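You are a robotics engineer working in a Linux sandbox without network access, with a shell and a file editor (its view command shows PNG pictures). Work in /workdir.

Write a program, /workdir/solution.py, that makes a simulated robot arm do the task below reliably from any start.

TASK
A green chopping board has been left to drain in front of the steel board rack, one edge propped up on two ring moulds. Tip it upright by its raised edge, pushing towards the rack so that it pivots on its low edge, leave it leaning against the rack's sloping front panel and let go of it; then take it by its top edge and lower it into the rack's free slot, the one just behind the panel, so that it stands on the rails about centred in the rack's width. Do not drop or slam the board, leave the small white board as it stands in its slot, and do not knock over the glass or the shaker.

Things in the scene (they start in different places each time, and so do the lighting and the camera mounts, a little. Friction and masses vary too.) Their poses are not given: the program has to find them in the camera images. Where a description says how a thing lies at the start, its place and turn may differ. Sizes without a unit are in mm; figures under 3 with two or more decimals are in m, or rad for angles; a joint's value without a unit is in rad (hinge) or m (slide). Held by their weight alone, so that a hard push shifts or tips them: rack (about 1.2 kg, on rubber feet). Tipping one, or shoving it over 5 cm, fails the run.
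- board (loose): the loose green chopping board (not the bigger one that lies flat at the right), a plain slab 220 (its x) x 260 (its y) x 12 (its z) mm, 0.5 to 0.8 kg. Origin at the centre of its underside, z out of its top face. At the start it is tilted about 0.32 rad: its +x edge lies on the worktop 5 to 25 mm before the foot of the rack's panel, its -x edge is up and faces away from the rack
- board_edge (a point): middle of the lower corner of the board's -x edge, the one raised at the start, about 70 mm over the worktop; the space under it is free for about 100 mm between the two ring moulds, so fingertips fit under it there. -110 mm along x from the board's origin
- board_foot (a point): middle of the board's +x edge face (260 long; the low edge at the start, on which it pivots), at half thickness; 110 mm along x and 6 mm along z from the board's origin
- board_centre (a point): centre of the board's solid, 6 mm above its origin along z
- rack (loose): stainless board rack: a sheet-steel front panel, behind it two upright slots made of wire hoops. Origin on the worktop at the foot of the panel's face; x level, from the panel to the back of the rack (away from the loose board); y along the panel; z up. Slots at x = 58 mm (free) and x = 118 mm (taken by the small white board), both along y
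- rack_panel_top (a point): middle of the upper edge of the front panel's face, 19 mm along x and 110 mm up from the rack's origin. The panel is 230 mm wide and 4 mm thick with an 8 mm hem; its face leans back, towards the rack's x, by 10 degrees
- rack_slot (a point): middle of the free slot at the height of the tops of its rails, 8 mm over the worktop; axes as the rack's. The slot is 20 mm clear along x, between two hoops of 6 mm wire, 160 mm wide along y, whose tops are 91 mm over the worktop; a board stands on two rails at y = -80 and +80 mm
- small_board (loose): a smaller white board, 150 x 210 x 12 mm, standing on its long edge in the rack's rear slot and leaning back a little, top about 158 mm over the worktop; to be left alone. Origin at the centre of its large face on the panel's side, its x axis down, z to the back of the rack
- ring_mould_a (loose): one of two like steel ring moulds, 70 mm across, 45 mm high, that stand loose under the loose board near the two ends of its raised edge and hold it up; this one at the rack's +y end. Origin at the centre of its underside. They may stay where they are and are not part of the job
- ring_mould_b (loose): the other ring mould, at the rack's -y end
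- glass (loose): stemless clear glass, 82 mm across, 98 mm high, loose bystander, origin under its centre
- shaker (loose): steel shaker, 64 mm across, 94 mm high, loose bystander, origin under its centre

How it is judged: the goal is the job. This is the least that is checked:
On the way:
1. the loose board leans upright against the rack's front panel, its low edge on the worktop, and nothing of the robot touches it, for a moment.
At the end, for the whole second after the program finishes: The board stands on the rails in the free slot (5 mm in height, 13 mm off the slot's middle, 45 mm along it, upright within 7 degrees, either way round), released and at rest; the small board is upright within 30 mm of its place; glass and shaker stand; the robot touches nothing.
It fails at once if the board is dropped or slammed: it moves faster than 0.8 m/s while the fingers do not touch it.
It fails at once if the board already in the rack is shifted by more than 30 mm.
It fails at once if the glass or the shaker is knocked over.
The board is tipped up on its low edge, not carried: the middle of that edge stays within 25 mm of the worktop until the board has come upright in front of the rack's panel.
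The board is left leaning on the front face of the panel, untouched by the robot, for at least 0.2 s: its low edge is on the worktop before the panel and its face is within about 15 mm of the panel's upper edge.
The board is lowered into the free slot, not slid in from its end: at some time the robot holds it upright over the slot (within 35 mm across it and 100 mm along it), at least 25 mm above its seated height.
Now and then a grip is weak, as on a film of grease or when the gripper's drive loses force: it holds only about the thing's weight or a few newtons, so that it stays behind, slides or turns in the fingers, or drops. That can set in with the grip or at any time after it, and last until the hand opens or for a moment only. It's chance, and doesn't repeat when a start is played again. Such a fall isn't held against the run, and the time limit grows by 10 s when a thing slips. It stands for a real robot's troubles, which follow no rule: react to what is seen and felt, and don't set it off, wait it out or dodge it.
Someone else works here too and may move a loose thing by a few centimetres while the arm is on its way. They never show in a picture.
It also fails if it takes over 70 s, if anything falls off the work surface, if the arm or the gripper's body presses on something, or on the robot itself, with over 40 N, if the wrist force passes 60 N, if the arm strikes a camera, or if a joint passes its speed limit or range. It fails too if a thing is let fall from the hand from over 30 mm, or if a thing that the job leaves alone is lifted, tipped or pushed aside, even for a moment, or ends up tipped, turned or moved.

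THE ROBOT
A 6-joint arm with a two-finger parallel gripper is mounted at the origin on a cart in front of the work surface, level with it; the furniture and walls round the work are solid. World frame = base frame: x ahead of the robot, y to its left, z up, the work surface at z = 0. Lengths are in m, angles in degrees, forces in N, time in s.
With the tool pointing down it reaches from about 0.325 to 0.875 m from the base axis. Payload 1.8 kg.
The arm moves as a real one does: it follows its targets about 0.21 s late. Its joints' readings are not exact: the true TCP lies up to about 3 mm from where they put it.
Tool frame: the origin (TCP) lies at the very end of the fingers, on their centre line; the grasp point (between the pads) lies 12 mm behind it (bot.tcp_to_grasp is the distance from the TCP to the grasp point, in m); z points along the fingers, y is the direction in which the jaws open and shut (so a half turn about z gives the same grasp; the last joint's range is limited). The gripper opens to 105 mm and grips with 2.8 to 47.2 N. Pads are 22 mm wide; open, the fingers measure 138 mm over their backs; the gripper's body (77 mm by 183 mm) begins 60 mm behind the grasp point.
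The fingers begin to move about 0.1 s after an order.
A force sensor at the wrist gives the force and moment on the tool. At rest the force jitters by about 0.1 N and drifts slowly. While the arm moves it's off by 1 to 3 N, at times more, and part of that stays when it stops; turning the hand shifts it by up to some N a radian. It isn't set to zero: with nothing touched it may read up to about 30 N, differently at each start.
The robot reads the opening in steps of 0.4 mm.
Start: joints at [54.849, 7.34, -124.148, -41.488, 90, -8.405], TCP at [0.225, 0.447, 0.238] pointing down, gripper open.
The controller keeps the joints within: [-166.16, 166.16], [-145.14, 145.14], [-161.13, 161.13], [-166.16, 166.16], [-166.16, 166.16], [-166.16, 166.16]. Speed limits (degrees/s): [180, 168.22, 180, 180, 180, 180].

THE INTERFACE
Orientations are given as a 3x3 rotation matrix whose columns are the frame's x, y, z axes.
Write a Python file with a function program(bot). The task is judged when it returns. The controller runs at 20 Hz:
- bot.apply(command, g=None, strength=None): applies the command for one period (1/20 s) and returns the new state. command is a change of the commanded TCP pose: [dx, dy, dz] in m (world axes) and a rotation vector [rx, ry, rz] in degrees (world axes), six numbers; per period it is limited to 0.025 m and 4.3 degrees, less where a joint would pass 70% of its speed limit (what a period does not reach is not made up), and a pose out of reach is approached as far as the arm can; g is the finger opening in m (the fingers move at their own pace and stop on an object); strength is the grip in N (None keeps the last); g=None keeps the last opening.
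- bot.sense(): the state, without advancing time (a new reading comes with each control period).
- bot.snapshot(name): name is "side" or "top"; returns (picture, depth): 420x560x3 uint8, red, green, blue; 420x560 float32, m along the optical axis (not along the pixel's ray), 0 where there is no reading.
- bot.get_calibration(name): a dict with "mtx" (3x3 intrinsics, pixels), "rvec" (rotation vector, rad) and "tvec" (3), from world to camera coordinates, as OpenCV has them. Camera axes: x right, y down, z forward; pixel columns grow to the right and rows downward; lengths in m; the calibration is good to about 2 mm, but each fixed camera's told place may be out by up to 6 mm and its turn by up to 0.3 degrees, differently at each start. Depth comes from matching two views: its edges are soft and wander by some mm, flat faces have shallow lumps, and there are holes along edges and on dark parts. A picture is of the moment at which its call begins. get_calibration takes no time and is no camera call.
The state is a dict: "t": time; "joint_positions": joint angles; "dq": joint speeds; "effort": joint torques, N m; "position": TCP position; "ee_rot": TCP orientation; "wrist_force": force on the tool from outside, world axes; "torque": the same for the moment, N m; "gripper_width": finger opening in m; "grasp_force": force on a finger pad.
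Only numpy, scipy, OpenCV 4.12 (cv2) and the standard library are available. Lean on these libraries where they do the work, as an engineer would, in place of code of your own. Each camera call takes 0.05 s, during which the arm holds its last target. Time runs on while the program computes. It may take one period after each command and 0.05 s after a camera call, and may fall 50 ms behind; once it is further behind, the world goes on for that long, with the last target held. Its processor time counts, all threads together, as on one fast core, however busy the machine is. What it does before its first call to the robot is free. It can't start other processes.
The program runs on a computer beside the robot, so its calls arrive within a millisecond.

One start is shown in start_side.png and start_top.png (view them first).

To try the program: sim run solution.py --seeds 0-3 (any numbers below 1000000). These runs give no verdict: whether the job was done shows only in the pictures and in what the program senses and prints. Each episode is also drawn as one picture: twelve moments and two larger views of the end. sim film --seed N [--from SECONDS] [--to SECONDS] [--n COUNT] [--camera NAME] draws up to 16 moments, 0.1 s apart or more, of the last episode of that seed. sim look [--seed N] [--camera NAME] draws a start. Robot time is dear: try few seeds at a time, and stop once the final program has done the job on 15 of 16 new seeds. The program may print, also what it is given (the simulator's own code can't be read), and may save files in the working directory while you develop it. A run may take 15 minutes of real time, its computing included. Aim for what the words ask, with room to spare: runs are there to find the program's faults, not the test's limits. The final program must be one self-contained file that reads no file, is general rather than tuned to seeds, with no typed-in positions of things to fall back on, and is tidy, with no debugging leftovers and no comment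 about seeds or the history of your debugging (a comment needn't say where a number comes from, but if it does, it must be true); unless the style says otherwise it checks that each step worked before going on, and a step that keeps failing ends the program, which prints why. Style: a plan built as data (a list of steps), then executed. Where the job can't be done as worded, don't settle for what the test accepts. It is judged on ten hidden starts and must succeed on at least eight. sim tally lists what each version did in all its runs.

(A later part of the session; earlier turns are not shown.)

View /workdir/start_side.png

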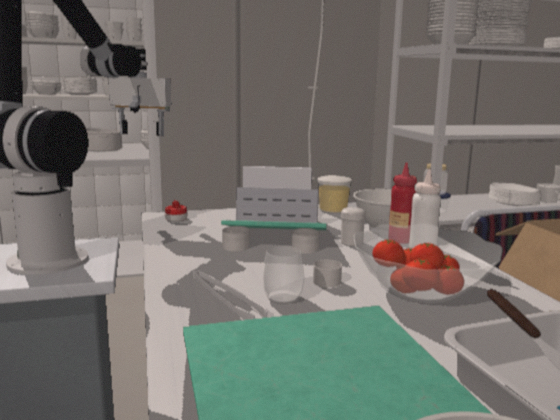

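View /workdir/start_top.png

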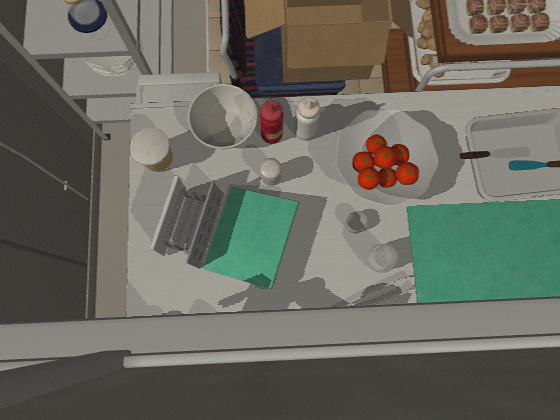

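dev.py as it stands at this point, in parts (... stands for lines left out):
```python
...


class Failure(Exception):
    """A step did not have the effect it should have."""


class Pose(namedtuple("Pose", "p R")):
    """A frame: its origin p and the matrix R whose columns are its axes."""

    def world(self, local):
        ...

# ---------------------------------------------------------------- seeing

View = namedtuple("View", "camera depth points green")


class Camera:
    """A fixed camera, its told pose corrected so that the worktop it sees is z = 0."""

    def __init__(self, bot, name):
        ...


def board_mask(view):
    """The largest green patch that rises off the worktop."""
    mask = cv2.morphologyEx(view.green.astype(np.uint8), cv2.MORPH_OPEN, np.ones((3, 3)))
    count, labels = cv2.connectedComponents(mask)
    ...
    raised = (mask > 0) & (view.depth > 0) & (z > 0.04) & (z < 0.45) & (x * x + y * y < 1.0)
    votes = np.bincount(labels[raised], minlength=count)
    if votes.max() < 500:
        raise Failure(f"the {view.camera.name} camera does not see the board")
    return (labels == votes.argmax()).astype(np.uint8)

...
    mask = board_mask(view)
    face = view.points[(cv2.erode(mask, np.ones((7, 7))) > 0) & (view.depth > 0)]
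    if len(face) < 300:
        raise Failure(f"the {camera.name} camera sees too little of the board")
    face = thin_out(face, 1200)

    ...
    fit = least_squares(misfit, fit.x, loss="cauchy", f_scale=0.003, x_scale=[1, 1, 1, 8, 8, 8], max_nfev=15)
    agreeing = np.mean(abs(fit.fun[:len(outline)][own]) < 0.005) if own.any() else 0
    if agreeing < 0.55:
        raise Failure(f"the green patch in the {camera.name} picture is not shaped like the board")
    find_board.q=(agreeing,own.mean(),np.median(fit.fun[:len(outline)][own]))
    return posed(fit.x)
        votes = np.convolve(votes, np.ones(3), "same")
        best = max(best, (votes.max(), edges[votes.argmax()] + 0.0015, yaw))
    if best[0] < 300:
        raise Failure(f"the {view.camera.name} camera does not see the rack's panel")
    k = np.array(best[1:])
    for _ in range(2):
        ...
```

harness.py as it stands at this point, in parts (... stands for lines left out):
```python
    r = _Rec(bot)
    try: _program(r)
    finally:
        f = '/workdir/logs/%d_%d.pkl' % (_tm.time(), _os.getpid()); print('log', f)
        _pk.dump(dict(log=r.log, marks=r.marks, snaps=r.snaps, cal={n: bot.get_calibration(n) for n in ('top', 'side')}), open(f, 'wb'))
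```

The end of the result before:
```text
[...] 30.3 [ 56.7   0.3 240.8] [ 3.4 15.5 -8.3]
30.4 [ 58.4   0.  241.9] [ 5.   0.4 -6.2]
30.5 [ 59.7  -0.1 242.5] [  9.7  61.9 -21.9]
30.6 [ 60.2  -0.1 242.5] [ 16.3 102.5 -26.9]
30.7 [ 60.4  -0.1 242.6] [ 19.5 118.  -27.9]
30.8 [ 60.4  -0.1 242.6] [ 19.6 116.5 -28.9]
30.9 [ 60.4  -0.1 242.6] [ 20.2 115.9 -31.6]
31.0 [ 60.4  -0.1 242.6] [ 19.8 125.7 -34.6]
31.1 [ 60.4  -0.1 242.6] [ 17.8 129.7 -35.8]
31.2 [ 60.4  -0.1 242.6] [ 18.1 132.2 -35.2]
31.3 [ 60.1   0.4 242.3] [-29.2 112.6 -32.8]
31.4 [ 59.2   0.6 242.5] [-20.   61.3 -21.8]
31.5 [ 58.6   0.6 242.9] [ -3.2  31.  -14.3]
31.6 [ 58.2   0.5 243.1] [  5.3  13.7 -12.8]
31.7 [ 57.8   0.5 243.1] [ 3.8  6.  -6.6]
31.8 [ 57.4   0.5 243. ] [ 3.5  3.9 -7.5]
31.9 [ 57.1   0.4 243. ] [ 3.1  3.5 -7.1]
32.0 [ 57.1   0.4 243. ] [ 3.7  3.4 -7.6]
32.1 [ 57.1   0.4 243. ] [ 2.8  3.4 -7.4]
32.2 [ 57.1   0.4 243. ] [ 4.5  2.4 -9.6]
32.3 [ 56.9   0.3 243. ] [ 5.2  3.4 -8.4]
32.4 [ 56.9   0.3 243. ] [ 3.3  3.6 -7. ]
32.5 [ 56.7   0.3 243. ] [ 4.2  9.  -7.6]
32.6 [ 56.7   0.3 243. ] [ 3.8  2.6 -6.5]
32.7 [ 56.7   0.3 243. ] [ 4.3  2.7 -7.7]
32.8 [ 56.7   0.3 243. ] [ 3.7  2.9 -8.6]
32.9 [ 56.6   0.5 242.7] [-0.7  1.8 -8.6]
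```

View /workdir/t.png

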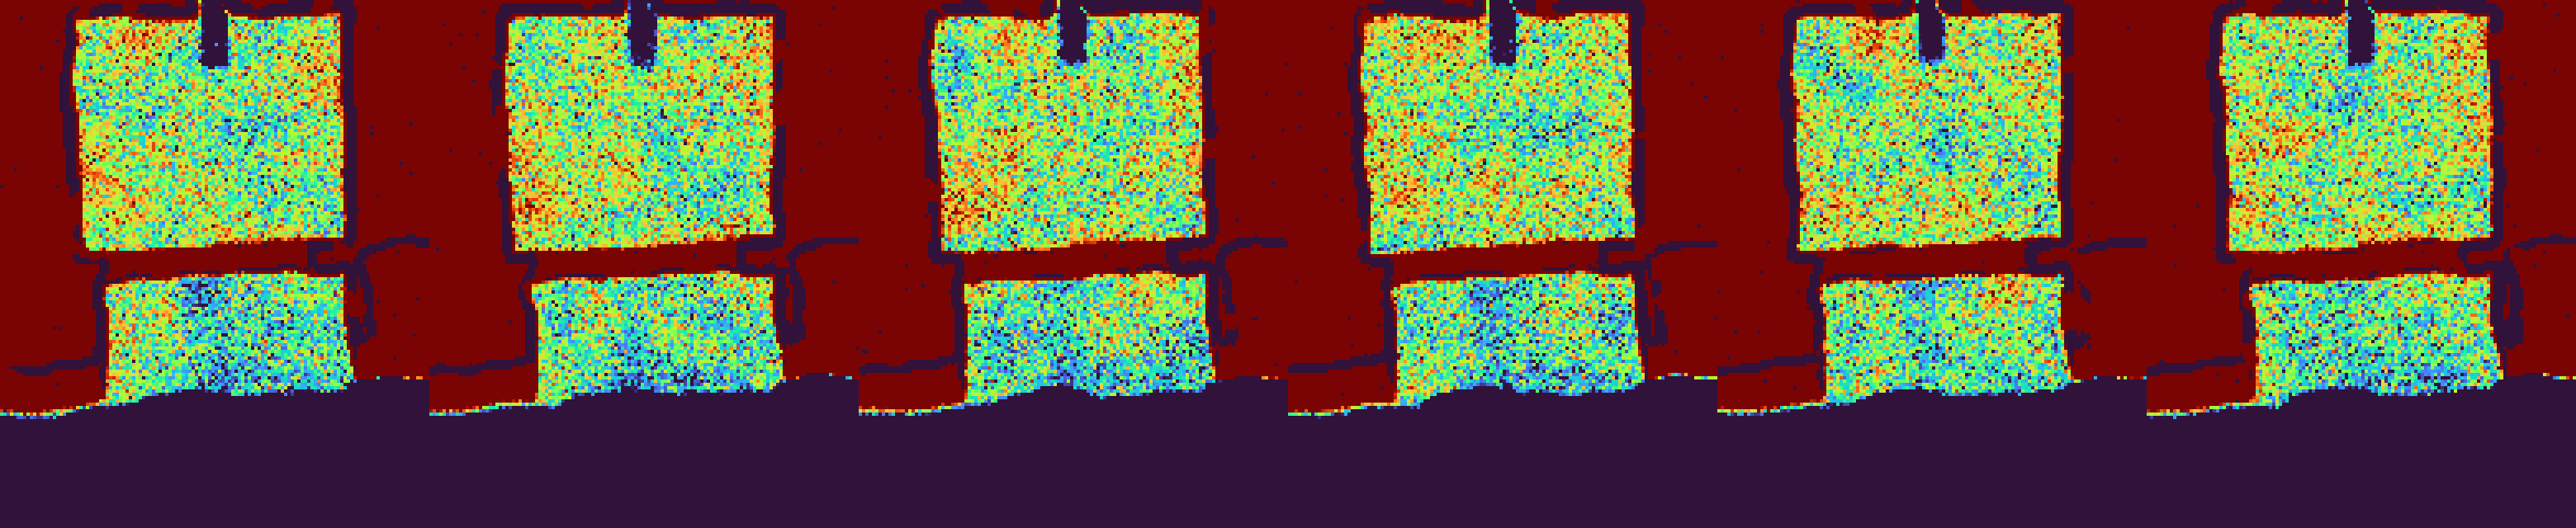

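```bash
cd /workdir; cat > solution.py <<'E'
"""Tip the propped-up chopping board against the rack's panel, then stand it in the free slot.

One finger is hooked under the raised edge and swings the board about its low edge. The jaws
close to a loose cage on the way, so the board cannot fall once it is past its balance point.
After letting go, the hand takes the top edge and lowers the board into the slot, aiming by
pictures that show board and panel together. PLAN, at the end, lists the steps.

Lengths are in m, angles in rad, forces in N.
"""
import itertools
from collections import Counter, deque, namedtuple

import cv2
import numpy as np
from scipy.optimize import least_squares
from scipy.spatial.transform import Rotation

UP = np.array([0.0, 0.0, 1.0])

# The board, in a frame at its centre: x towards its low edge, z through its thickness.
BOARD = np.array([0.220, 0.260, 0.012])
HALF = BOARD / 2
CORNERS = np.array(list(itertools.product((-1, 1), repeat=3))) * HALF
FOOT = np.array([HALF[0], 0.0, 0.0])

# The rack, in its own frame.
PANEL_LEAN = np.radians(10)
PANEL_WIDTH = 0.230
PANEL_TOP = np.array([0.019, 0.0, 0.110])
SLOT = np.array([0.058, 0.0, 0.008])
HOOP_TOP = 0.091
UPRIGHT = np.array([[0.0, 0, -1], [0, -1, 0], [-1, 0, 0]])  # axes of a board standing in it

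# The robot.
PERIOD = 0.05
FULL_OPEN = 0.105
FULL_GRIP = 47.0
BODY_HALF = np.array([0.0385, 0.0915])  # the gripper's body, across the tool's axis
FINGER_LENGTH = 0.072

# The way the job is done.
TRAVEL_HEIGHT = 0.28
HOOK_PITCH = np.radians(50)  # dip of the fingers when they go under the raised edge
HOOK_REACH = 0.038           # how far the fingertip reaches past that edge
CAGE = 0.020                 # opening that holds the edge loosely
CLEAR_OPEN = 0.050           # opening that passes the edge freely
GRASP_DEPTH = 0.050          # how far the fingers reach down the board to carry it
CARRY_HEIGHT = 0.127         # of the board's foot, to clear the panel
SLIP = 0.008                 # a slide in the fingers that counts as a slip
MAX_FAILURES = 4             # of any one step


class Failure(Exception):
    """A step did not have the effect it should have."""


def require(condition, complaint):
    if not condition:
        raise Failure(complaint)


# ---------------------------------------------------------------- geometry

class Pose(namedtuple("Pose", "p R")):
    """A frame: its origin p and the matrix R whose columns are its axes."""

    def world(self, local):
        return np.asarray(local) @ self.R.T + self.p

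    def local(self, world):
        return (np.asarray(world) - self.p) @ self.R

    def times(self, other):
        return Pose(self.world(other.p), self.R @ other.R)

    def inverse(self):
        return Pose(-self.p @ self.R, self.R.T)

    def shifted(self, offset):
        return Pose(self.p + offset, self.R)

    def advanced(self, local_offset):
        return Pose(self.world(local_offset), self.R)


def turn(vector):
    return Rotation.from_rotvec(vector).as_matrix()


def rotvec(R):
    return Rotation.from_matrix(R).as_rotvec()


def between(a, b, share):
    return Pose(a.p + share * (b.p - a.p), turn(share * rotvec(b.R @ a.R.T)) @ a.R)


def separation(a, b):
    """Distance and angle between two poses."""
    return np.linalg.norm(b.p - a.p), np.linalg.norm(rotvec(b.R @ a.R.T))


def alike(a, b, distance, degrees):
    apart, turned = separation(a, b)
    return apart < distance and turned < np.radians(degrees)


def mean_pose(poses):
    return Pose(np.mean([pose.p for pose in poses], axis=0),
                Rotation.from_matrix([pose.R for pose in poses]).mean().as_matrix())


def thin_out(points, count):
    return points[np.linspace(0, len(points) - 1, min(count, len(points))).astype(int)]


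def tilt_of(board, frame):
    """Angle of the board in the frame's xz plane: 0 flat, above pi/2 leaning towards its x."""
    down = board.R[:, 0] @ frame.R
    return np.arctan2(-down[2], down[0])


def hinge_of(board):
    """Level frame on the lying board's low edge, with x pointing away from the board."""
    heading = np.arctan2(board.R[1, 0], board.R[0, 0])
    return Pose(board.world(FOOT - [0, 0, HALF[2]]) * [1, 1, 0], turn(UP * heading))


def hook_pose(hinge, tilt, opening):
    """Tool pose whose lower finger carries the raised edge of the board at this tilt."""
    edge = BOARD[0] * np.array([-np.cos(tilt), 0, np.sin(tilt)])
    if tilt > np.pi / 2:  # past upright the board rolls on to the other corner of its foot
        edge += BOARD[2] * np.array([1 - np.sin(tilt), 0, -np.cos(tilt)])
    pitch = np.logaddexp(12 * HOOK_PITCH, 12 * tilt) / 12  # a smooth maximum
    sin, cos = np.sin(pitch), np.cos(pitch)
    axes = np.array([[0, -sin, cos], [-1, 0, 0], [0, -cos, -sin]])
    return hinge.times(Pose(edge, axes)).advanced([0, -opening / 2, HOOK_REACH])


def hook_opening(tilt):
    return np.interp(tilt, np.radians([28, 78]), [FULL_OPEN, CAGE])


def hold_pose(depth, sideways=0.0, roll=0.0):
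    """The board in the tool frame, between the jaws, with the fingertips `depth` past its top edge."""
    axes = turn([0, roll, 0]) @ np.array([[0, 1, 0], [0, 0, 1], [1, 0, 0]])
    return Pose(np.array([sideways, 0, -depth]), axes).advanced(FOOT)


# ---------------------------------------------------------------- seeing

View = namedtuple("View", "camera depth points green")


class Camera:
    """A fixed camera, its told pose corrected so that the worktop it sees is z = 0."""

    def __init__(self, bot, name):
        self.bot, self.name = bot, name
        cal = bot.get_calibration(name)
        self.K = np.asarray(cal["mtx"])
        self.pose = Pose(np.ravel(cal["tvec"]), turn(np.ravel(cal["rvec"]))).inverse()
        rows, cols = np.indices((420, 560))
        self.rays = np.dstack([cols, rows, np.ones_like(rows)]) @ np.linalg.inv(self.K).T
        self._level()

    def _level(self):
        view = self.look()
        points = view.points[(view.depth > 0) & ~view.green]
        x, y, z = points.T
        worktop = thin_out(points[(abs(z) < 0.02) & (x > 0.3) & (np.hypot(x, y) < 0.9)], 4000)
        terms = np.c_[worktop[:, :2], np.ones(len(worktop))]
        a, b, c = least_squares(lambda k: terms @ k - worktop[:, 2], np.zeros(3),
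                                loss="cauchy", f_scale=0.002).x
        eye = self.pose.p
        self.pose = Pose(eye - UP * (a * eye[0] + b * eye[1] + c), turn([-b, a, 0]) @ self.pose.R)

    def look(self):
        picture, depth = self.bot.snapshot(self.name)
        red, green, blue = np.moveaxis(picture.astype(np.float32), 2, 0)
        is_green = (green - red > 0.25 * green + 2) & (green > blue)
        points = self.pose.world((self.rays * depth[..., None]).reshape(-1, 3))
        return View(self, depth, points.reshape(self.rays.shape), is_green)

    def looks(self, count):
        return [self.look() for _ in range(count)]

    def project(self, points):
        scaled = self.pose.local(points) @ self.K.T
        return scaled[:, :2] / scaled[:, 2:]


def board_mask(view):
    """The largest green patch that rises off the worktop."""
    mask = cv2.morphologyEx(view.green.astype(np.uint8), cv2.MORPH_OPEN, np.ones((3, 3)))
    count, labels = cv2.connectedComponents(mask)
    x, y, z = np.moveaxis(view.points, 2, 0)
    raised = (mask > 0) & (view.depth > 0) & (z > 0.04) & (z < 0.45) & (x * x + y * y < 1.0)
    votes = np.bincount(labels[raised], minlength=count)
    require(votes.max() > 500, f"the {view.camera.name} camera does not see the board")
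    return (labels == votes.argmax()).astype(np.uint8)


def face_plane(face, eye):
    """Frame on the plane through the points: x down the slope, z towards the eye."""
    near = face
    for band in (0.015, 0.007, 0.005):
        middle = near.mean(axis=0)
        normal = np.linalg.svd(near - middle, full_matrices=False)[2][2]
        near = face[abs((face - middle) @ normal) < band]
        require(len(near) > len(face) / 3, "the green patch is not flat")
    normal *= np.sign(normal @ (eye - middle))
    down = normal * normal[2] - UP
    down /= np.linalg.norm(down)
    return Pose(middle, np.c_[down, np.cross(normal, down), normal])


def find_board(view):
    """Pose of the board, z towards the camera, fitted to its face's depth and its outline."""
    camera, eye = view.camera, view.camera.pose.p
    mask = board_mask(view)
    face = thin_out(view.points[(cv2.erode(mask, np.ones((7, 7))) > 0) & (view.depth > 0)], 1200)
    require(len(face) > 300, f"the {camera.name} camera sees too little of the board")
    plane = face_plane(face, eye)

    contours = cv2.findContours(mask, cv2.RETR_EXTERNAL, cv2.CHAIN_APPROX_NONE)[0]
    outline = max(contours, key=len)[:, 0]
    cols, rows = outline.T
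    rays = camera.rays[rows, cols] @ camera.pose.R.T
    outline_depth = (plane.p - eye) @ plane.R[:, 2] / (rays @ plane.R[:, 2])
    flat = plane.local(eye + rays * outline_depth[:, None])[:, :2]
    centre, _, angle = cv2.minAreaRect(flat.astype(np.float32))
    guess = plane.times(Pose(np.array([*centre, -HALF[2]]), turn(UP * np.radians((angle + 45) % 90 - 45))))

    # Outline that borders on something nearer to the camera need only lie inside the board.
    outside = np.where((view.depth > 0) & (mask == 0), view.depth, np.float32(9))
    own = cv2.erode(outside, np.ones((7, 7)))[rows, cols] > outline_depth - 0.03
    pixel_size = np.median(outline_depth) / camera.K[0, 0]

    def posed(k):
        return guess.times(Pose(k[:3], turn(k[3:])))

    def misfit(k):
        pose = posed(k)
        corners = camera.project(pose.world(CORNERS))
        hull = corners[cv2.convexHull(corners.astype(np.float32), returnPoints=False)[:, 0]]
        sides = np.roll(hull, -1, axis=0) - hull
        outward = sides[:, ::-1] * [1, -1] / np.linalg.norm(sides, axis=1)[:, None]
        # The mask's outline runs about a pixel inside the true one.
        beyond = ((outline @ outward.T - (hull * outward).sum(axis=1)).max(axis=1) + 1) * pixel_size
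        return np.r_[np.where(own, beyond, np.maximum(beyond, 0)), pose.local(face)[:, 2] - HALF[2]]

    k = np.zeros(6)
    for loss in ("soft_l1", "cauchy"):
        k = least_squares(misfit, k, loss=loss, f_scale=0.003, x_scale=[1, 1, 1, 8, 8, 8], max_nfev=20).x
    on_edge = abs(misfit(k)[:len(outline)]) < 0.005
    require((on_edge & own).sum() > 0.5 * own.sum(),
            f"the green patch in the {camera.name} picture is not shaped like the board")
    return posed(k)


def find_rack(view, guess):
    """Pose of the rack, from its panel's face, sought within some centimetres of `guess`."""
    not_board = cv2.dilate(view.green.astype(np.uint8), np.ones((5, 5))) == 0
    height = view.points[..., 2]
    points = view.points[not_board & (view.depth > 0) & (height > 0.03) & (height < PANEL_TOP[2] - 0.01)]
    x, y, _ = guess.local(points).T
    points = points[(abs(x) < 0.12) & (abs(y) < 0.19)]

    def posed(k):
        return guess.times(Pose(np.array([k[0], 0, 0]), turn(UP * k[1])))

    def off_face(k, some):
        return posed(k).local(some) @ [np.cos(PANEL_LEAN), 0, -np.sin(PANEL_LEAN)]

    best = (0, 0, 0)
    for yaw in np.radians(np.arange(-20, 21)):
        votes, edges = np.histogram(off_face((0, yaw), points), 46, (-0.069, 0.069))
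        votes = np.convolve(votes, np.ones(3), "same")
        best = max(best, (votes.max(), edges[votes.argmax()] + 0.0015, yaw))
    require(best[0] > 250, f"the {view.camera.name} camera does not see the rack's panel")

    k, span = np.array(best[1:]), PANEL_WIDTH + 0.01
    for _ in range(2):
        face = points[abs(off_face(k, points)) < 0.008]
        y = posed(k).local(face)[:, 1]
        ranked = np.sort(y)
        start = ranked[np.argmax(np.searchsorted(ranked, ranked + span) - np.arange(len(y)))]
        low, high = np.percentile(y[(y >= start) & (y < start + span)], [1, 99])
        inner = face[(y > low + 0.01) & (y < high - 0.01)]
        k = least_squares(off_face, k, args=(inner,), loss="soft_l1", f_scale=0.002).x
    require(high - low > PANEL_WIDTH - 0.04, f"the {view.camera.name} camera sees only part of the panel")
    return posed(k).advanced([0, (low + high) / 2, 0])


def board_in(views):
    return mean_pose([find_board(view) for view in views])


def rack_in(views, guess):
    return mean_pose([find_rack(view, guess) for view in views])


# ---------------------------------------------------------------- moving

class Arm:
    """Smooth, optionally force-guarded moves of the tool and the fingers."""

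    def __init__(self, bot):
        self.bot = bot
        self.state = bot.sense()
        self.target = self.pose
        self.forces = deque([self.state["wrist_force"]], maxlen=3)

    @property
    def pose(self):
        return Pose(np.array(self.state["position"]), np.array(self.state["ee_rot"]))

    @property
    def force(self):
        return np.mean(self.forces, axis=0)

    @property
    def width(self):
        return self.state["gripper_width"]

    def command(self, pose, opening=None):
        change = np.r_[pose.p - self.target.p, np.degrees(rotvec(pose.R @ self.target.R.T))]
        self.state = self.bot.apply(change, g=opening, strength=FULL_GRIP)
        self.forces.append(self.state["wrist_force"])
        self.target = pose

    def wait(self, seconds):
        for _ in range(round(seconds / PERIOD)):
            self.command(self.target)

    def follow(self, path, seconds, stop=None):
        """Run path(share) -> (pose, opening) from 0 to 1 and settle. False if `stop` cut it short."""
        count = int(np.ceil(seconds / PERIOD))
        for tick in range(1, count + 9):
            time = min(tick / count, 1)
            self.command(*path(time * time * (3 - 2 * time)))
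            if stop and stop():
                self.halt()
                return False
        return True

    def halt(self):
        """Take the target, which runs ahead of the arm, back to where the arm is now."""
        here, ahead = self.pose, self.target
        distance, angle = separation(ahead, here)
        count = 1 + int(max(distance / 0.015, angle / np.radians(3)))
        for tick in range(1, count + 1):
            self.command(between(ahead, here, tick / count))
        self.wait(0.4)

    def move(self, goal, speed=0.2, stop=None):
        """Go straight to `goal`; `speed` is the peak speed in m/s."""
        start = self.target
        distance, angle = separation(start, goal)
        seconds = 1.5 * max(distance / speed, angle / np.radians(50), 0.2)
        return self.follow(lambda share: (between(start, goal, share), None), seconds, stop)

    def rise_to(self, height):
        if self.target.p[2] < height:
            self.move(self.target.shifted(UP * (height - self.target.p[2])))

    def fingers(self, opening, seconds):
        start = self.width
        self.follow(lambda share: (self.target, start + share * (opening - start)), seconds)

    def guard(self, limit):
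        """A stop condition: the wrist force has changed by `limit` from what it is now."""
        rest = self.force
        return lambda: np.linalg.norm(self.force - rest) > limit


# ---------------------------------------------------------------- the job

class Job:
    """What is known about the scene, and the actions, checks and recoveries the plan is made of."""

    def __init__(self, bot):
        self.arm = Arm(bot)
        self.home = self.arm.pose
        self.top, self.side = Camera(bot, "top"), Camera(bot, "side")
        self.board = self.rack = None  # as last seen
        self.hinge = None              # frame the board is tipped about
        self.rest_tilt = self.tilt = self.end_tilt = None
        self.picked_from = None        # where the board stood when it was grasped
        self.hold = None               # the board in the tool frame
        self.empty_force = self.loaded_force = None
        self.slot = None               # the rack's frame, moved to the slot as the hand must aim at it
        self.probes = None             # sideways corrections left to try at the slot

    # -- what is seen and felt

    def see_lying_board(self):
        views = self.top.looks(2)
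        self.board = board_in(views)
        self.hinge = hinge_of(self.board)
        self.rest_tilt = self.tilt = tilt_of(self.board, self.hinge)
        return views

    def see_standing_board(self):
        self.board = board_in(self.side.looks(2))
        require(-self.board.R[2, 0] > np.cos(np.radians(35)), "the board is not standing")

    def see_hold(self, views):
        """Update the board's place in the fingers; return how far its foot has slid."""
        require(self.is_gripping(), "the board has left the fingers")
        self.board = board_in(views)
        seen = self.arm.pose.inverse().times(self.board)
        sideways, across, along = seen.world(-FOOT)
        require(abs(across) < 0.02 and along < 0, "the board is not between the fingers")
        before = self.hold
        self.hold = hold_pose(-along, sideways, np.arctan2(seen.R[0, 0], seen.R[2, 0]))
        return np.linalg.norm(self.hold.world(FOOT) - before.world(FOOT))

    def is_gripping(self):
        return abs(self.arm.width - BOARD[2]) < 0.004

    def is_carrying(self):
        return self.arm.force[2] < (self.empty_force[2] + self.loaded_force[2]) / 2

    def foot(self):
        """Middle of the board's low edge in the rack's frame."""
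        return self.rack.local(self.board.world(FOOT))

    def gap_to_panel(self):
        return -self.board.local(self.rack.world(PANEL_TOP))[2] - HALF[2]

    def is_in_slot(self):
        x, _, z = self.foot() - SLOT
        return abs(x) < 0.011 and z < HOOP_TOP - SLOT[2] - 0.01

    def is_seated(self):
        return self.is_in_slot() and abs(self.foot()[2] - SLOT[2]) < 0.005

    def hover_pose(self):
        return hook_pose(self.hinge, self.rest_tilt, FULL_OPEN).advanced([0, 0.008, -0.08])

    def hand_over_slot(self, foot_height):
        board = self.slot.times(Pose(UP * (foot_height + HALF[0]), UPRIGHT))
        return board.times(self.hold.inverse())

    def carry_guard(self):
        """Stops at a bump, and when the board's weight leaves the hand."""
        changed = self.arm.guard(3.5)
        return lambda: changed() or not self.is_gripping()

    # -- actions

    def survey(self):
        views = self.see_lying_board() + self.top.looks(2)
        self.rack = rack_in(views, self.hinge)
        from_side = rack_in(self.side.looks(3), self.rack)
        self.side.pose = self.side.pose.shifted(self.rack.p - from_side.p)  # make the cameras agree
        x, y, z = hook_pose(self.hinge, self.tilt, FULL_OPEN).local(views[0].points[views[0].depth > 0]).T
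        in_the_way = (abs(x) < BODY_HALF[0]) & (abs(y) < BODY_HALF[1]) & (z < -FINGER_LENGTH) & (z > -0.2)
        require(in_the_way.sum() < 25, "something stands where the hand has to go")

    def approach(self):
        hover = self.hover_pose()
        above = hover.shifted(UP * (TRAVEL_HEIGHT - hover.p[2]))
        if not alike(self.arm.target, hover, 0.08, 20):
            self.arm.move(above, 0.35)
        require(self.arm.move(hover, stop=self.arm.guard(8)), "the hand met something on its way down")

    def hook(self):
        hook = hook_pose(self.hinge, self.tilt, FULL_OPEN)
        require(self.arm.move(hook.advanced([0, 0.008, 0]), 0.08, self.arm.guard(5)),
                "the finger met something on its way under the edge")

    def tip(self):
        if self.tilt == self.rest_tilt:
            gap = max(0, -self.rack.local(self.hinge.p)[0] - BOARD[2])
            self.end_tilt = np.pi / 2 + np.arctan2(PANEL_TOP[0] + gap, PANEL_TOP[2]) - np.radians(1.5)
            self.arm.move(hook_pose(self.hinge, self.tilt, FULL_OPEN), 0.03)
        require(self.swing(self.end_tilt, self.arm.guard(12)), "the board resisted being tipped")

    def swing(self, goal, stop=None):
        start = self.tilt

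        def path(share):
            self.tilt = start + share * (goal - start)
            opening = hook_opening(self.tilt)
            return hook_pose(self.hinge, self.tilt, opening), opening

        return self.arm.follow(path, 0.6 + abs(goal - start) / np.radians(17), stop)

    def let_go(self):
        self.arm.fingers(CLEAR_OPEN, 0.8)
        self.arm.move(self.arm.target.advanced([0, 0, -GRASP_DEPTH - 0.015]), 0.15)
        self.arm.wait(0.3)

    def grasp(self):
        self.hold = hold_pose(GRASP_DEPTH)
        # Aim a little to the front, so that closing cannot press the board against the panel.
        grasp = self.board.times(self.hold.inverse()).advanced([0, 0.002, 0])
        self.arm.move(grasp.advanced([0, 0, -GRASP_DEPTH - 0.02]))
        before = self.board
        self.see_standing_board()
        require(alike(before, self.board, 0.008, 4), "the board has moved")
        require(self.arm.move(grasp, 0.1, self.arm.guard(5)), "a finger met the board's top edge")
        self.picked_from = self.board
        self.empty_force = self.loaded_force = self.arm.force
        self.arm.fingers(0.0, 0.8)

    def take_weight(self):
        require(self.arm.move(self.arm.target.shifted(UP * 0.012), 0.05, self.arm.guard(20)), "the board is stuck")
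        self.loaded_force = self.arm.force

    def lift(self):
        lowest = self.arm.target.times(self.hold).world(CORNERS)[:, 2].min()
        goal = self.arm.target.shifted(UP * (CARRY_HEIGHT - lowest))
        require(self.arm.move(goal, 0.15, self.carry_guard()), "the load changed during the lift")

    def carry(self):
        self.rack = self.refreshed_rack(self.side.looks(2))
        self.slot = self.rack.advanced([SLOT[0], 0, 0])
        require(self.arm.move(self.hand_over_slot(CARRY_HEIGHT), 0.1, self.carry_guard()),
                "the load changed on the way to the slot")

    def refreshed_rack(self, views):
        """The rack as seen now; while it has not moved, its heading is averaged with the known one."""
        seen = rack_in(views, self.rack)
        return Pose(seen.p, between(self.rack, seen, 0.3).R) if alike(self.rack, seen, 0.008, 2) else seen

    def aim(self):
        views = self.side.looks(4)
        self.see_hold(views)
        self.rack = self.refreshed_rack(views)
        # The held board is seen and also known from the joints: the difference is the camera's error.
        error = self.board.p - self.arm.pose.world(self.hold.p)
        self.slot = self.rack.advanced([SLOT[0], 0, 0]).shifted(-error * [1, 1, 0])
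        self.probes = itertools.cycle([-0.005, 0.010, -0.005])

    def lower(self):
        stop = self.carry_guard()
        height = self.arm.target.times(self.hold).world(FOOT)[2]
        legs = [(HOOP_TOP + 0.012, 0.05), (HOOP_TOP - 0.012, 0.025), (SLOT[2] + 0.006, 0.08), (SLOT[2] - 0.006, 0.009)]
        for foot_height, speed in legs:
            if foot_height < height and not self.arm.move(self.hand_over_slot(foot_height), speed, stop):
                break

    # -- checks

    def check_propped(self):
        x, y, _ = self.rack.local(self.hinge.p)
        require(np.radians(12) < self.tilt < np.radians(28), "the board's edge is not propped up")
        require(-0.07 < x < 0.005 and abs(y) < 0.07 and separation(self.hinge, self.rack)[1] < np.radians(15),
                "the board does not lie in front of the rack's panel")

    def check_unmoved(self):
        before = self.board
        self.rack = rack_in(self.see_lying_board(), self.rack)
        require(alike(before, self.board, 0.006, 3), "the board has moved")
        self.check_propped()

    def check_at_panel(self):
        self.see_standing_board()
        require(self.gap_to_panel() < 0.007 and tilt_of(self.board, self.rack) > np.radians(95),
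                "the board has not reached the panel")

    def check_leaning(self):
        self.see_standing_board()
        x, _, z = self.foot()
        require(x < 0.005 and z < 0.01 and abs(self.gap_to_panel()) < 0.012, "the board is not leaning on the panel")

    def check_grip(self):
        require(self.is_gripping(), "the fingers did not close on the board")
        require(self.arm.state["grasp_force"] > FULL_GRIP / 2, "the grip is weak")

    def check_hold(self):
        require(self.see_hold(self.side.looks(1)) < SLIP, "the board slid in the fingers")

    def check_weight(self):
        self.check_hold()
        require(self.board.p[2] > self.picked_from.p[2] + 0.006, "the board stayed behind")

    def check_above_hoops(self):
        require(self.is_gripping() and self.is_carrying() and self.foot()[2] > HOOP_TOP + 0.004,
                "the board has sunk on to the rack")

    def check_seated(self):
        self.see_hold(self.side.looks(2))
        require(self.is_seated(), "the board has not reached the rails")

    def check_done(self):
        self.see_standing_board()
        require(self.is_seated() and abs(self.foot()[1]) < 0.03
                and abs(tilt_of(self.board, self.rack) - np.pi / 2) < np.radians(7),
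                "the board does not stand upright in the middle of the slot")

    # -- recoveries: each returns the name of the step to go on with

    def start_again(self):
        self.arm.rise_to(TRAVEL_HEIGHT)
        self.arm.move(self.home, 0.35)
        self.arm.fingers(FULL_OPEN, 0.3)
        return "survey"

    def approach_again(self):
        return "approach"

    def unhook(self):
        self.arm.move(self.arm.target.advanced([0, 0, -0.08]), 0.1)
        self.see_lying_board()
        return "approach"

    def tip_further_or_lay_back(self):
        if self.tilt == self.end_tilt:
            try:
                self.see_standing_board()
                self.end_tilt += max(self.gap_to_panel() / PANEL_TOP[2], np.radians(2))
                return "tip"
            except Failure:
                pass
        self.swing(self.rest_tilt)
        self.arm.move(self.arm.target.advanced([0, 0.008, 0]), 0.03)
        return self.unhook()

    def look_again(self):
        self.arm.wait(0.4)
        try:
            self.see_standing_board()
        except Failure:
            return self.start_again()
        return "confirm" if self.is_seated() and abs(self.foot()[1]) < 0.03 else "grasp"

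    def open_and_look(self):
        self.let_go()
        return self.look_again()

    def recover_hold(self):
        """After a slip or a bump, go on according to where the board now is."""
        try:
            self.see_hold(self.side.looks(2))
        except Failure:
            return self.open_and_look()
        if self.is_seated():
            return "release"
        x, _, z = self.foot()
        if x + HALF[2] < min(z, PANEL_TOP[2]) * np.tan(PANEL_LEAN) + 0.004:  # still before the panel
            if z > 0.003:
                down = self.picked_from.times(self.hold.inverse())
                self.arm.move(down, 0.1, self.arm.guard(9))
            return self.open_and_look()
        if not self.is_carrying():
            self.regrip()
        return "lift"

    def regrip(self):
        """With the board resting on the rack, loosen the jaws, slide them down it and grip afresh."""
        depth = -self.hold.world(-FOOT)[2]
        self.arm.fingers(CAGE, 0.3)
        self.arm.move(self.arm.target.advanced([0, 0, GRASP_DEPTH - depth]), 0.08, self.arm.guard(8))
        self.empty_force = self.arm.force
        self.arm.fingers(0.0, 0.3)
        self.see_hold(self.side.looks(2))
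        self.take_weight()
        self.see_hold(self.side.looks(1))

    def aim_again(self):
        """The board stopped short of the rails: give way to the push of the hoop, or probe sideways."""
        if not self.is_gripping() or -self.hold.world(-FOOT)[2] < GRASP_DEPTH - SLIP and not self.is_in_slot():
            return self.recover_hold()
        push = (self.arm.force - self.loaded_force) @ self.slot.R[:, 0]
        if abs(push) > 1.5:
            self.slot = self.slot.advanced([0.003 * np.sign(push), 0, 0])
        elif not self.is_in_slot():
            self.slot = self.slot.advanced([next(self.probes), 0, 0])
        if not self.is_in_slot():
            self.arm.move(self.arm.target.shifted(UP * 0.012), 0.05)
        self.arm.move(self.hand_over_slot(self.arm.target.times(self.hold).world(FOOT)[2]), 0.05)
        return "lower"


Step = namedtuple("Step", "name action check recovery")

PLAN = [
    Step("survey", Job.survey, Job.check_propped, Job.start_again),
    Step("approach", Job.approach, Job.check_unmoved, Job.approach_again),
    Step("hook", Job.hook, Job.check_unmoved, Job.unhook),
    Step("tip", Job.tip, Job.check_at_panel, Job.tip_further_or_lay_back),
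    Step("let go", Job.let_go, Job.check_leaning, Job.look_again),
    Step("grasp", Job.grasp, Job.check_grip, Job.open_and_look),
    Step("take weight", Job.take_weight, Job.check_weight, Job.recover_hold),
    Step("lift", Job.lift, Job.check_hold, Job.recover_hold),
    Step("carry", Job.carry, Job.check_hold, Job.recover_hold),
    Step("aim", Job.aim, Job.check_above_hoops, Job.recover_hold),
    Step("lower", Job.lower, Job.check_seated, Job.aim_again),
    Step("release", Job.let_go, Job.check_done, Job.look_again),
    Step("confirm", lambda job: job.arm.wait(0.3), Job.check_done, Job.look_again),
]


def execute(plan, job):
    """Run the steps in turn; after a failed one, go on where its recovery says."""
    names = [step.name for step in plan]
    failures = Counter()
    index = 0
    while index < len(plan):
        step = plan[index]
        try:
            step.action(job)
            step.check(job)
            index += 1
        except Failure as why:
            failures[step.name] += 1
            require(failures[step.name] < MAX_FAILURES, f"step '{step.name}' keeps failing: {why}")
            print(f"Step '{step.name}' failed: {why}. Recovering.")
            index = names.index(step.recovery(job))


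def program(bot):
    try:
        execute(PLAN, Job(bot))
        print("The board stands in the slot.")
    except Failure as why:
        print(f"Stopped: {why}.")
E
cat > harness.py <<'E'


import pickle as _pk, os as _os, time as _tm
np.set_printoptions(precision=1, suppress=True, linewidth=170)
_program = program
_TOUCH = False
_FAULT = None
class _Rec:
    def __init__(s, b):
        s.b = b; s.log = []; s.marks = []; s.snaps = []; s.weak = None; s.step = None; s.n = 0; s.done = False; s.until = 0
    def sense(s): return s.b.sense()
    def get_calibration(s, n): return s.b.get_calibration(n)
    def snapshot(s, n):
        r = s.b.snapshot(n); s.snaps.append((n, s.b.sense(), r)); return r
    def apply(s, c, g=None, strength=None):
        s.n += 1
        if _FAULT and not s.done and s.step == _FAULT[0] and s.n >= _FAULT[1]:
            s.done = True; s.weak = _FAULT[2]; s.until = len(s.log) + _FAULT[3]; print('   FAULT on', round(s.b.sense()['t'], 2))
        if s.weak and (len(s.log) > s.until or (g is not None and g > 0.016)): s.weak = None
        st = s.b.apply(c, g=g, strength=s.weak or strength); s.log.append((np.array(c), g, st)); return st
_yaw = lambda R: round(float(np.degrees(np.arctan2(R[1, 0], R[0, 0]))), 1)
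def _touch(j):
    a = j.arm; a.move(j.hand_over_slot(0.075), 0.04, j.carry_guard()); mid = a.target; out = []
    for sg in (1, -1):
        a.wait(.3); m0 = a.state['torque'] @ j.slot.R[:, 1]; tr = []
        for i in range(60):
            a.command(a.target.shifted(j.slot.R[:, 0] * sg * 0.0003))
            m = (a.state['torque'] @ j.slot.R[:, 1] - m0) * sg
            if m > .4: break
        out.append(j.slot.local(a.pose.p)[0] * 1e3); a.move(mid)
    print('   TOUCH', np.array(out), 'centre', round(np.mean(out), 1))
def _wrap(st):
    def act(j):
        b = j.arm.bot; b.step = st.name; b.n = 0; i0 = len(b.log); b.i0 = i0
        if _TOUCH and st.name == 'lower': _touch(j)
        st.action(j)
    def chk(j):
        b = j.arm.bot
        try: st.check(j)
        finally:
            F = np.array([l[2]['wrist_force'] for l in b.log[max(0, b.i0 - 1):]] or [np.zeros(3)])
            x = ''
            if st.name in ('survey', 'hook'): x = f'rack {j.rack.p[:2]*1e3} {_yaw(j.rack.R)} hinge yaw {_yaw(j.hinge.R)}'
            if st.name in ('tip', 'let go'): x = f'gap {j.gap_to_panel()*1e3:.1f}'
            if st.name in ('take weight', 'aim', 'lower', 'lift'): x = f'top in hand {j.hold.world(-FOOT)*1e3} W {(j.empty_force-j.arm.force)[2]:.1f}'
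            if st.name == 'aim': x += f' slot {j.rack.local(j.slot.p)*1e3} rack {j.rack.p[:2]*1e3} {_yaw(j.rack.R)}'
            if st.name not in ('approach', 'confirm', 'grasp', 'carry'):
                print(f'  {b.sense()["t"]:5.1f} {st.name:11} foot {j.foot()*1e3} tilt {np.degrees(tilt_of(j.board, j.rack)):.1f} dF {np.linalg.norm(F-F[0],axis=1).max():.1f}', x)
    def rec(j):
        j.arm.bot.step = 'rec'; r = st.recovery(j); print(f'  {j.arm.bot.sense()["t"]:5.1f}  -> {r}; foot', j.foot() * 1e3 if j.rack else None); return r
    return Step(st.name, act, chk, rec)
PLAN = [_wrap(s) for s in PLAN]
def program(bot):
    r = _Rec(bot)
    try: _program(r)
    finally:
        q = np.array([l[2]['joint_positions'] for l in r.log] or [np.zeros(6)])
        f = '/workdir/logs/%d_%d.pkl' % (_tm.time(), _os.getpid()); print('log', f, 'qmax', abs(q).max(0))
        _pk.dump(dict(log=r.log, marks=r.marks, snaps=r.snaps, cal={n: bot.get_calibration(n) for n in ('top', 'side')}), open(f, 'wb'))
E
mk(){ cat solution.py harness.py > dev.py; echo "$1" >> dev.py; }; mk "_TOUCH=True"; sim run dev.py --seeds 2-5
```

```text
seed 2: ran (38.72 s, 0.17 s of it while the program computed)
  peaks (forces smoothed over 0.04 s; joint_speed as a share of its limit): {'wrist_N': 8.3, 'joint_speed': 0.33}
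  printed:
        0.5 survey      foot [-9.7  5.9  7. ] tilt 17.5 dF 0.0 rack [557.  191.5] 64.9 hinge yaw 63.5
        7.4 hook        foot [-10.4   6.1   6.7] tilt 17.6 dF 1.3 rack [557.4 191.9] 65.0 hinge yaw 63.5
       14.1 tip         foot [-9.2  6.3 -0.8] tilt 100.3 dF 4.1 gap 2.1
       16.7 let go      foot [-9.   6.4 -0.7] tilt 100.1 dF 1.7 gap 2.1
       21.1 take weight foot [-10.6   7.8  11. ] tilt 100.1 dF 6.9 top in hand [ -0.3   0.  -50. ] W 6.4
       22.7 lift        foot [ -8.9   6.4 128.4] tilt 99.6 dF 1.8 top in hand [ -1.    0.  -50.1] W 6.9
       24.1 aim         foot [ 59.7  -0.2 129.3] tilt 89.6 dF 0.0 top in hand [ -0.8   0.  -49.9] W 6.4 slot [57.2  0.   0. ] rack [557.5 191.2] 65.1
       TOUCH [ 4.4 -4.6] centre -0.1
       34.3 lower       foot [60.3  0.2  6.3] tilt 89.4 dF 11.2 top in hand [ -0.3   0.  -49.3] W -1.3
       36.9 release     foot [59.9 -0.2  6.6] tilt 89.7 dF 3.2 
    The board stands in the slot.
    log /workdir/logs/1799221752_1141.pkl qmax [ 54.8  51.7 149.1 112.7 130.   43.8]
seed 3: ran (38.66 s, 0.26 s of it while the program computed)
  peaks (forces smoothed over 0.04 s; joint_speed as a share of its limit): {'wrist_N': 10.34, 'joint_speed': 0.31}; upsets: ['glass was moved 25 mm at 4.1 s']
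  printed:
        0.5 survey      foot [-8.9 -4.8  5.8] tilt 18.0 dF 0.0 rack [618.9 121.3] 78.0 hinge yaw 76.5
        7.3 hook        foot [-9.1 -5.7  6. ] tilt 17.9 dF 1.1 rack [618.1 121.5] 77.5 hinge yaw 76.5
       13.9 tip         foot [-7.2 -4.4  0.8] tilt 100.1 dF 4.9 gap 0.7
       16.6 let go      foot [-7.1 -4.4  1.1] tilt 99.9 dF 1.8 gap 1.0
       21.0 take weight foot [-7.4 -3.3 12.5] tilt 100.0 dF 7.2 top in hand [ -1.3   0.  -50. ] W 5.9
       22.6 lift        foot [ -6.6  -4.7 127.9] tilt 99.8 dF 1.7 top in hand [ -0.3   0.  -50. ] W 6.1
       24.0 aim         foot [ 58.3  -1.5 128.6] tilt 90.0 dF 0.0 top in hand [ -0.7   0.  -49.4] W 6.1 slot [55.7  0.   0. ] rack [619.3 121.4] 78.2
       TOUCH [ 4.8 -4.6] centre 0.1
       34.2 lower       foot [58.9  1.2  8.6] tilt 90.1 dF 15.4 top in hand [ -1.6   0.  -49.5] W -5.0
       36.8 release     foot [58.2  0.7  9.1] tilt 90.0 dF 6.4 
    The board stands in the slot.
    log /workdir/logs/1799221747_1142.pkl qmax [ 54.8  42.3 136.6  61.4 129.4  24.8]
seed 4: ran (38.61 s, 0.21 s of it while the program computed)
  peaks (forces smoothed over 0.04 s; joint_speed as a share of its limit): {'wrist_N': 8.49, 'joint_speed': 0.32}
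  printed:
        0.5 survey      foot [-10.2  -7.6   6.3] tilt 17.7 dF 0.0 rack [594.4  79. ] 64.7 hinge yaw 63.3
        7.5 hook        foot [-10.4  -7.8   6.3] tilt 17.8 dF 1.1 rack [594.  79.] 64.7 hinge yaw 63.4
       14.2 tip         foot [-8.4 -8.4  1.2] tilt 100.4 dF 4.0 gap 1.2
       16.9 let go      foot [-7.6 -8.4  1.2] tilt 100.1 dF 1.6 gap 1.1
       21.2 take weight foot [-9.4 -7.4 12.5] tilt 100.6 dF 7.8 top in hand [  0.1   0.  -49.5] W 6.4
       22.9 lift        foot [ -6.9  -8.4 127.5] tilt 99.6 dF 1.5 top in hand [  0.7   0.  -49. ] W 6.9
       24.3 aim         foot [ 61.2  -0.9 128.5] tilt 89.5 dF 0.0 top in hand [ -0.4   0.  -49.1] W 6.7 slot [55.1  0.   0. ] rack [594.3  78.5] 64.8
       TOUCH [ 5.8 -2.8] centre 1.5
       34.2 lower       foot [56.4 -0.1  8.5] tilt 90.6 dF 12.1 top in hand [  0.9   0.  -49.1] W 5.4
       36.8 release     foot [56.8 -0.   8.6] tilt 90.7 dF 6.1 
    The board stands in the slot.
    log /workdir/logs/1799221752_1144.pkl qmax [ 54.8  43.  143.   81.8 129.9  32.5]
seed 5: ran (38.82 s, 0.17 s of it while the program computed)
  peaks (forces smoothed over 0.04 s; joint_speed as a share of its limit): {'wrist_N': 9.2, 'joint_speed': 0.27}
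  printed:
        0.5 survey      foot [-10.8  -6.8   5.5] tilt 17.9 dF 0.0 rack [585.5 210.5] 70.9 hinge yaw 68.2
        7.3 hook        foot [-12.   -6.5   5.3] tilt 18.2 dF 1.5 rack [586.1 211.2] 70.6 hinge yaw 68.3
       14.1 tip         foot [-9.3 -6.7  0.5] tilt 100.3 dF 4.0 gap 2.1
       16.7 let go      foot [-8.7 -6.6  0.6] tilt 100.1 dF 1.8 gap 2.0
       21.1 take weight foot [-10.2  -7.2  10.8] tilt 100.1 dF 8.7 top in hand [ -0.7   0.  -48.7] W 7.1
       22.7 lift        foot [ -8.4  -7.9 128.6] tilt 99.6 dF 1.4 top in hand [  0.2   0.  -48.6] W 7.4
       24.1 aim         foot [ 60.4   0.4 129.4] tilt 89.4 dF 0.0 top in hand [ -2.2   0.  -48.9] W 7.7 slot [55.6  0.   0. ] rack [585.5 210.7] 70.5
       TOUCH [ 5.6 -3.6] centre 1.0
       34.4 lower       foot [58.1 -2.3  7.4] tilt 89.9 dF 12.1 top in hand [ -1.6   0.  -48.9] W 4.0
       37.0 release     foot [58.2 -2.7  7.3] tilt 90.1 dF 6.4 
    The board stands in the slot.
    log /workdir/logs/1799221752_1147.pkl qmax [ 54.8  47.9 139.9  96.9 130.   39.9]
seed 2 drawn, picture: /workdir/pics/film_11_2.png
seed 3 drawn, picture: /workdir/pics/film_11_3.png
seed 4 drawn, picture: /workdir/pics/film_11_4.png
seed 5 drawn, picture: /workdir/pics/film_11_5.png
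4 run
```

View /workdir/pics/film_11_2.png

```bash
cd /workdir; cat > kin.py <<'E'
import pickle,glob,numpy as np
from solution import *
np.set_printoptions(precision=3,suppress=True,linewidth=170)
S=[l[2] for f in glob.glob('logs/*')[:5] for l in pickle.load(open(f,'rb'))['log'][::8]]
Q=np.radians([s['joint_positions'] for s in S]);P=np.array([s['position'] for s in S]);RR=np.array([s['ee_rot'] for s in S])
q0=Q[0]
def fk(k,Q,upto=6):
    R=np.tile(np.eye(3),(len(Q),1,1));p=np.zeros((len(Q),3))
    for i in range(upto):
        w=k[6*i:6*i+3];w=w/np.linalg.norm(w);c=k[6*i+3:6*i+6]
        Ri=turn((Q[:,i]-q0[i])[:,None]*w);p=p+np.einsum('nij,nj->ni',R,c-Ri@c);R=R@Ri
    return R,p
def res(k):
    R,p=fk(k,Q);return np.r_[(R@P[0]+p-P).ravel(),.3*(R@RR[0]-RR).ravel(),1e-4*(k-k0)]
t=np.array([-np.sin(q0[0]),np.cos(q0[0]),0]);r=np.array([np.cos(q0[0]),np.sin(q0[0]),0])
best=None
for s in itertools.product((1,-1),repeat=4):
    k0=np.r_[UP,0,0,0,t,0,0,.2,s[0]*t,.05*r+.7*UP,s[1]*t,.3*r+.45*UP,s[2]*r,.5*r+.45*UP,s[3]*UP,P[0]]
    f=least_squares(res,k0,max_nfev=15)
    if best is None or f.cost<best.cost: best=f
    if f.cost<1e-4:break
k=best.x;print(best.cost);print(k.reshape(6,6))
def ik(T,q):
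    def e(q):
        R,p=fk(k,q[None]);return np.r_[R[0]@P[0]+p[0]-T.p,.3*rotvec(R[0]@RR[0]@T.R.T)]
    return least_squares(e,q).x
for x,y,yw in[(.551,.182,63.5),(.53,.18,60),(.52,.2,60),(.50,.18,60),(.52,.06,60),(.52,.22,88),(.65,.25,90),(.65,.04,60)]:
    h=Pose(np.array([x,y,0]),turn(UP*np.radians(yw)));T=hook_pose(h,.32,.105);H=T.advanced([0,.008,-.08]);q=q0;print(x,y,yw)
    for n,X in(('high',H.shifted(UP*(.28-H.p[2]))),('hover',H),('hook',T),('t50',hook_pose(h,.87,.068))):
        q=ik(X,q);R,p=fk(k,q[None],3);print('  ',n,np.degrees(q).round(),'J4 at',R[0]@k[21:24]+p[0])
E
OMP_NUM_THREADS=1 python3 kin.py
```

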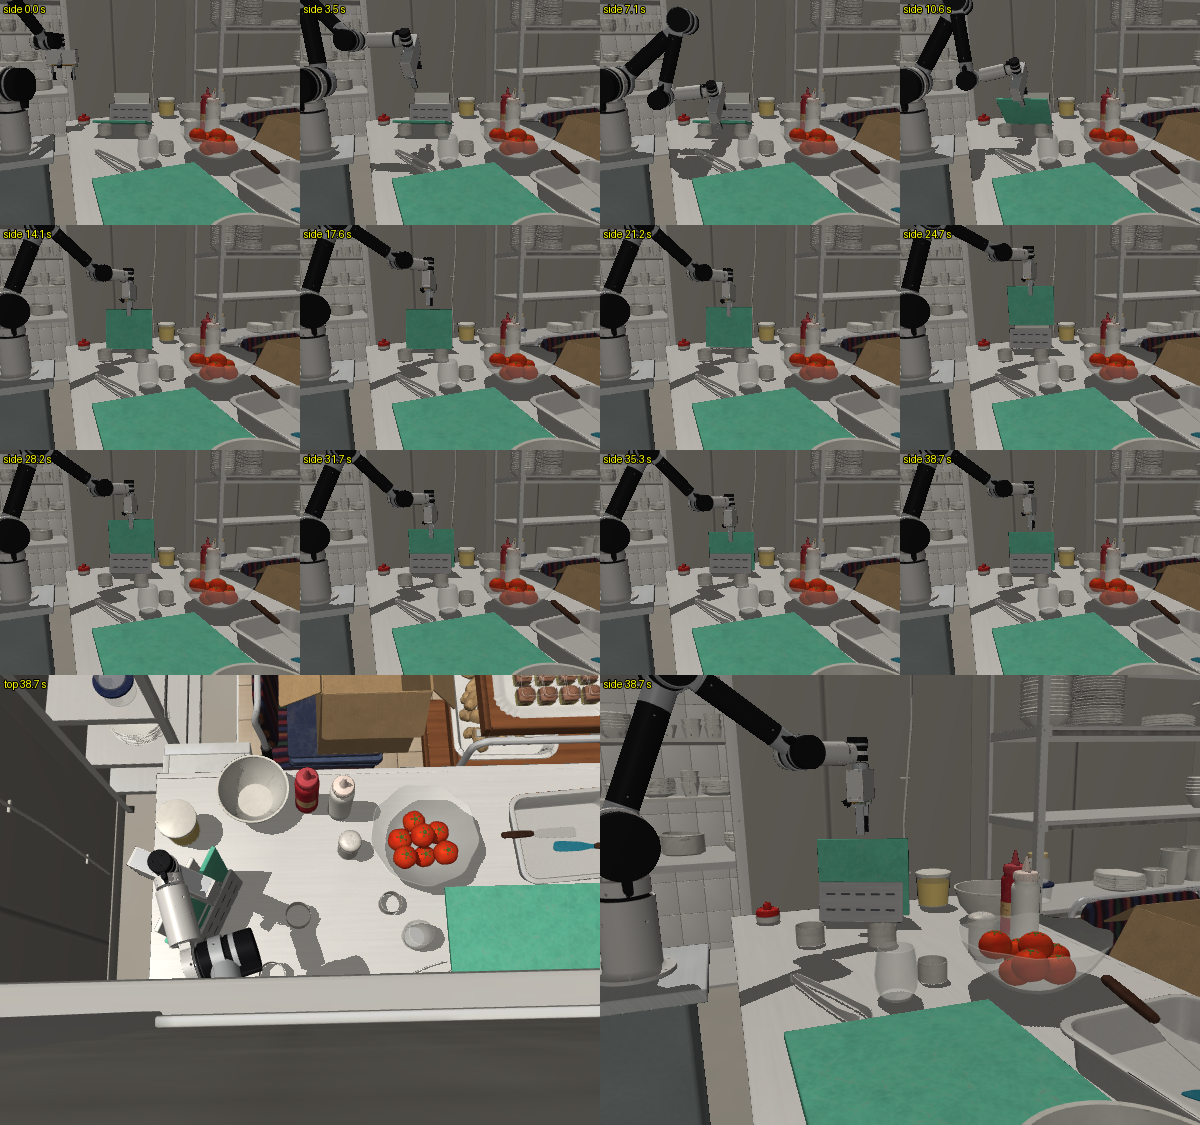

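```text
9.938143273548878e-05
[[ 0.    -0.     0.937  0.     0.    -0.045]
 [-1.404  0.988  0.001 -0.431  0.303  0.277]
 [ 2.534 -1.77  -0.008  0.643 -0.388  0.666]
 [-1.238  0.871  0.     0.25   0.18   0.454]
 [ 0.947  1.345 -0.003  0.441  0.752  0.453]
 [-0.001 -0.004 -1.075  0.225  0.446  0.288]]
0.551 0.182 63.5
   high [ -27.   -4. -137.  -43.  130.   -1.] J4 at [ 0.138 -0.185  0.448]
   hover [ -27.   30. -148.  -87.  130.   -1.] J4 at [ 0.138 -0.185  0.298]
   hook [ -19.   50. -144. -110.  130.    9.] J4 at [ 0.176 -0.169  0.218]
   t50 [ -11.   32. -141.  -94.  125.   19.] J4 at [ 0.222 -0.148  0.292]
0.53 0.18 60
   high [ -29.   -9. -143.  -45.  130.    1.] J4 at [ 0.097 -0.169  0.442]
   hover [ -29.   32. -155.  -98.  130.    2.] J4 at [ 0.097 -0.17   0.292]
   hook [ -20.   55. -150. -123.  129.   13.] J4 at [ 0.139 -0.159  0.21 ]
   t50 [ -12.   33. -147. -103.  125.   23.] J4 at [ 0.19  -0.143  0.284]
0.52 0.2 60
   high [ -27.  -11. -146.  -48.  130.    4.] J4 at [ 0.09  -0.159  0.436]
   hover [ -27.   35. -158. -106.  130.    4.] J4 at [ 0.09  -0.159  0.286]
   hook [ -18.   59. -152. -130.  129.   16.] J4 at [ 0.134 -0.15   0.204]
   t50 [  -9.   35. -148. -108.  124.   26.] J4 at [ 0.188 -0.133  0.279]
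0.5 0.18 60
   high [ -31.  -16. -146.  -39.  130.   -2.] J4 at [ 0.065 -0.158  0.45 ]
   hover [ -31.   31. -161. -101.  130.   -2.] J4 at [ 0.065 -0.159  0.299]
   hook [ -22.   59. -156. -131.  130.   11.] J4 at [ 0.106 -0.152  0.215]
   t50 [ -13.   33. -152. -108.  125.   22.] J4 at [ 0.158 -0.139  0.286]
0.52 0.06 60
   high [ -44.   -7. -132.  -23.  129.  -18.] J4 at [ 0.085 -0.222  0.486]
   hover [ -44.   20. -145.  -64.  129.  -18.] J4 at [ 0.085 -0.222  0.336]
   hook [ -36.   41. -147.  -93.  130.   -8.] J4 at [ 0.112 -0.207  0.257]
   t50 [ -28.   23. -145.  -80.  127.    3.] J4 at [ 0.148 -0.192  0.325]
0.52 0.22 88
   high [ -21.    7. -115.  -16.  127.  -25.] J4 at [ 0.262 -0.211  0.5  ]
   hover [ -21.   25. -126.  -46.  127.  -25.] J4 at [ 0.262 -0.211  0.35 ]
   hook [ -15.   37. -130.  -66.  129.  -17.] J4 at [ 0.271 -0.179  0.278]
   t50 [  -8.   24. -129.  -59.  127.   -8.] J4 at [ 0.286 -0.144  0.348]
0.65 0.25 90
   high [-14.  25. -92. -15. 128. -18.] J4 at [ 0.414 -0.21   0.487]
   hover [ -14.   39. -101.  -38.  128.  -18.] J4 at [ 0.414 -0.21   0.337]
   hook [  -9.   47. -104.  -53.  129.  -12.] J4 at [ 0.422 -0.172  0.267]
   t50 [  -4.   37. -103.  -48.  127.   -5.] J4 at [ 0.435 -0.131  0.342]
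0.65 0.04 60
   high [ -36.   12. -116.  -34.  130.   -7.] J4 at [ 0.213 -0.278  0.463]
   hover [ -36.   32. -125.  -62.  130.   -7.] J4 at [ 0.213 -0.278  0.313]
   hook [ -30.   45. -124.  -79.  130.    0.] J4 at [ 0.245 -0.256  0.238]
   t50 [ -23.   34. -122.  -70.  126.    8.] J4 at [ 0.284 -0.232  0.313]
```

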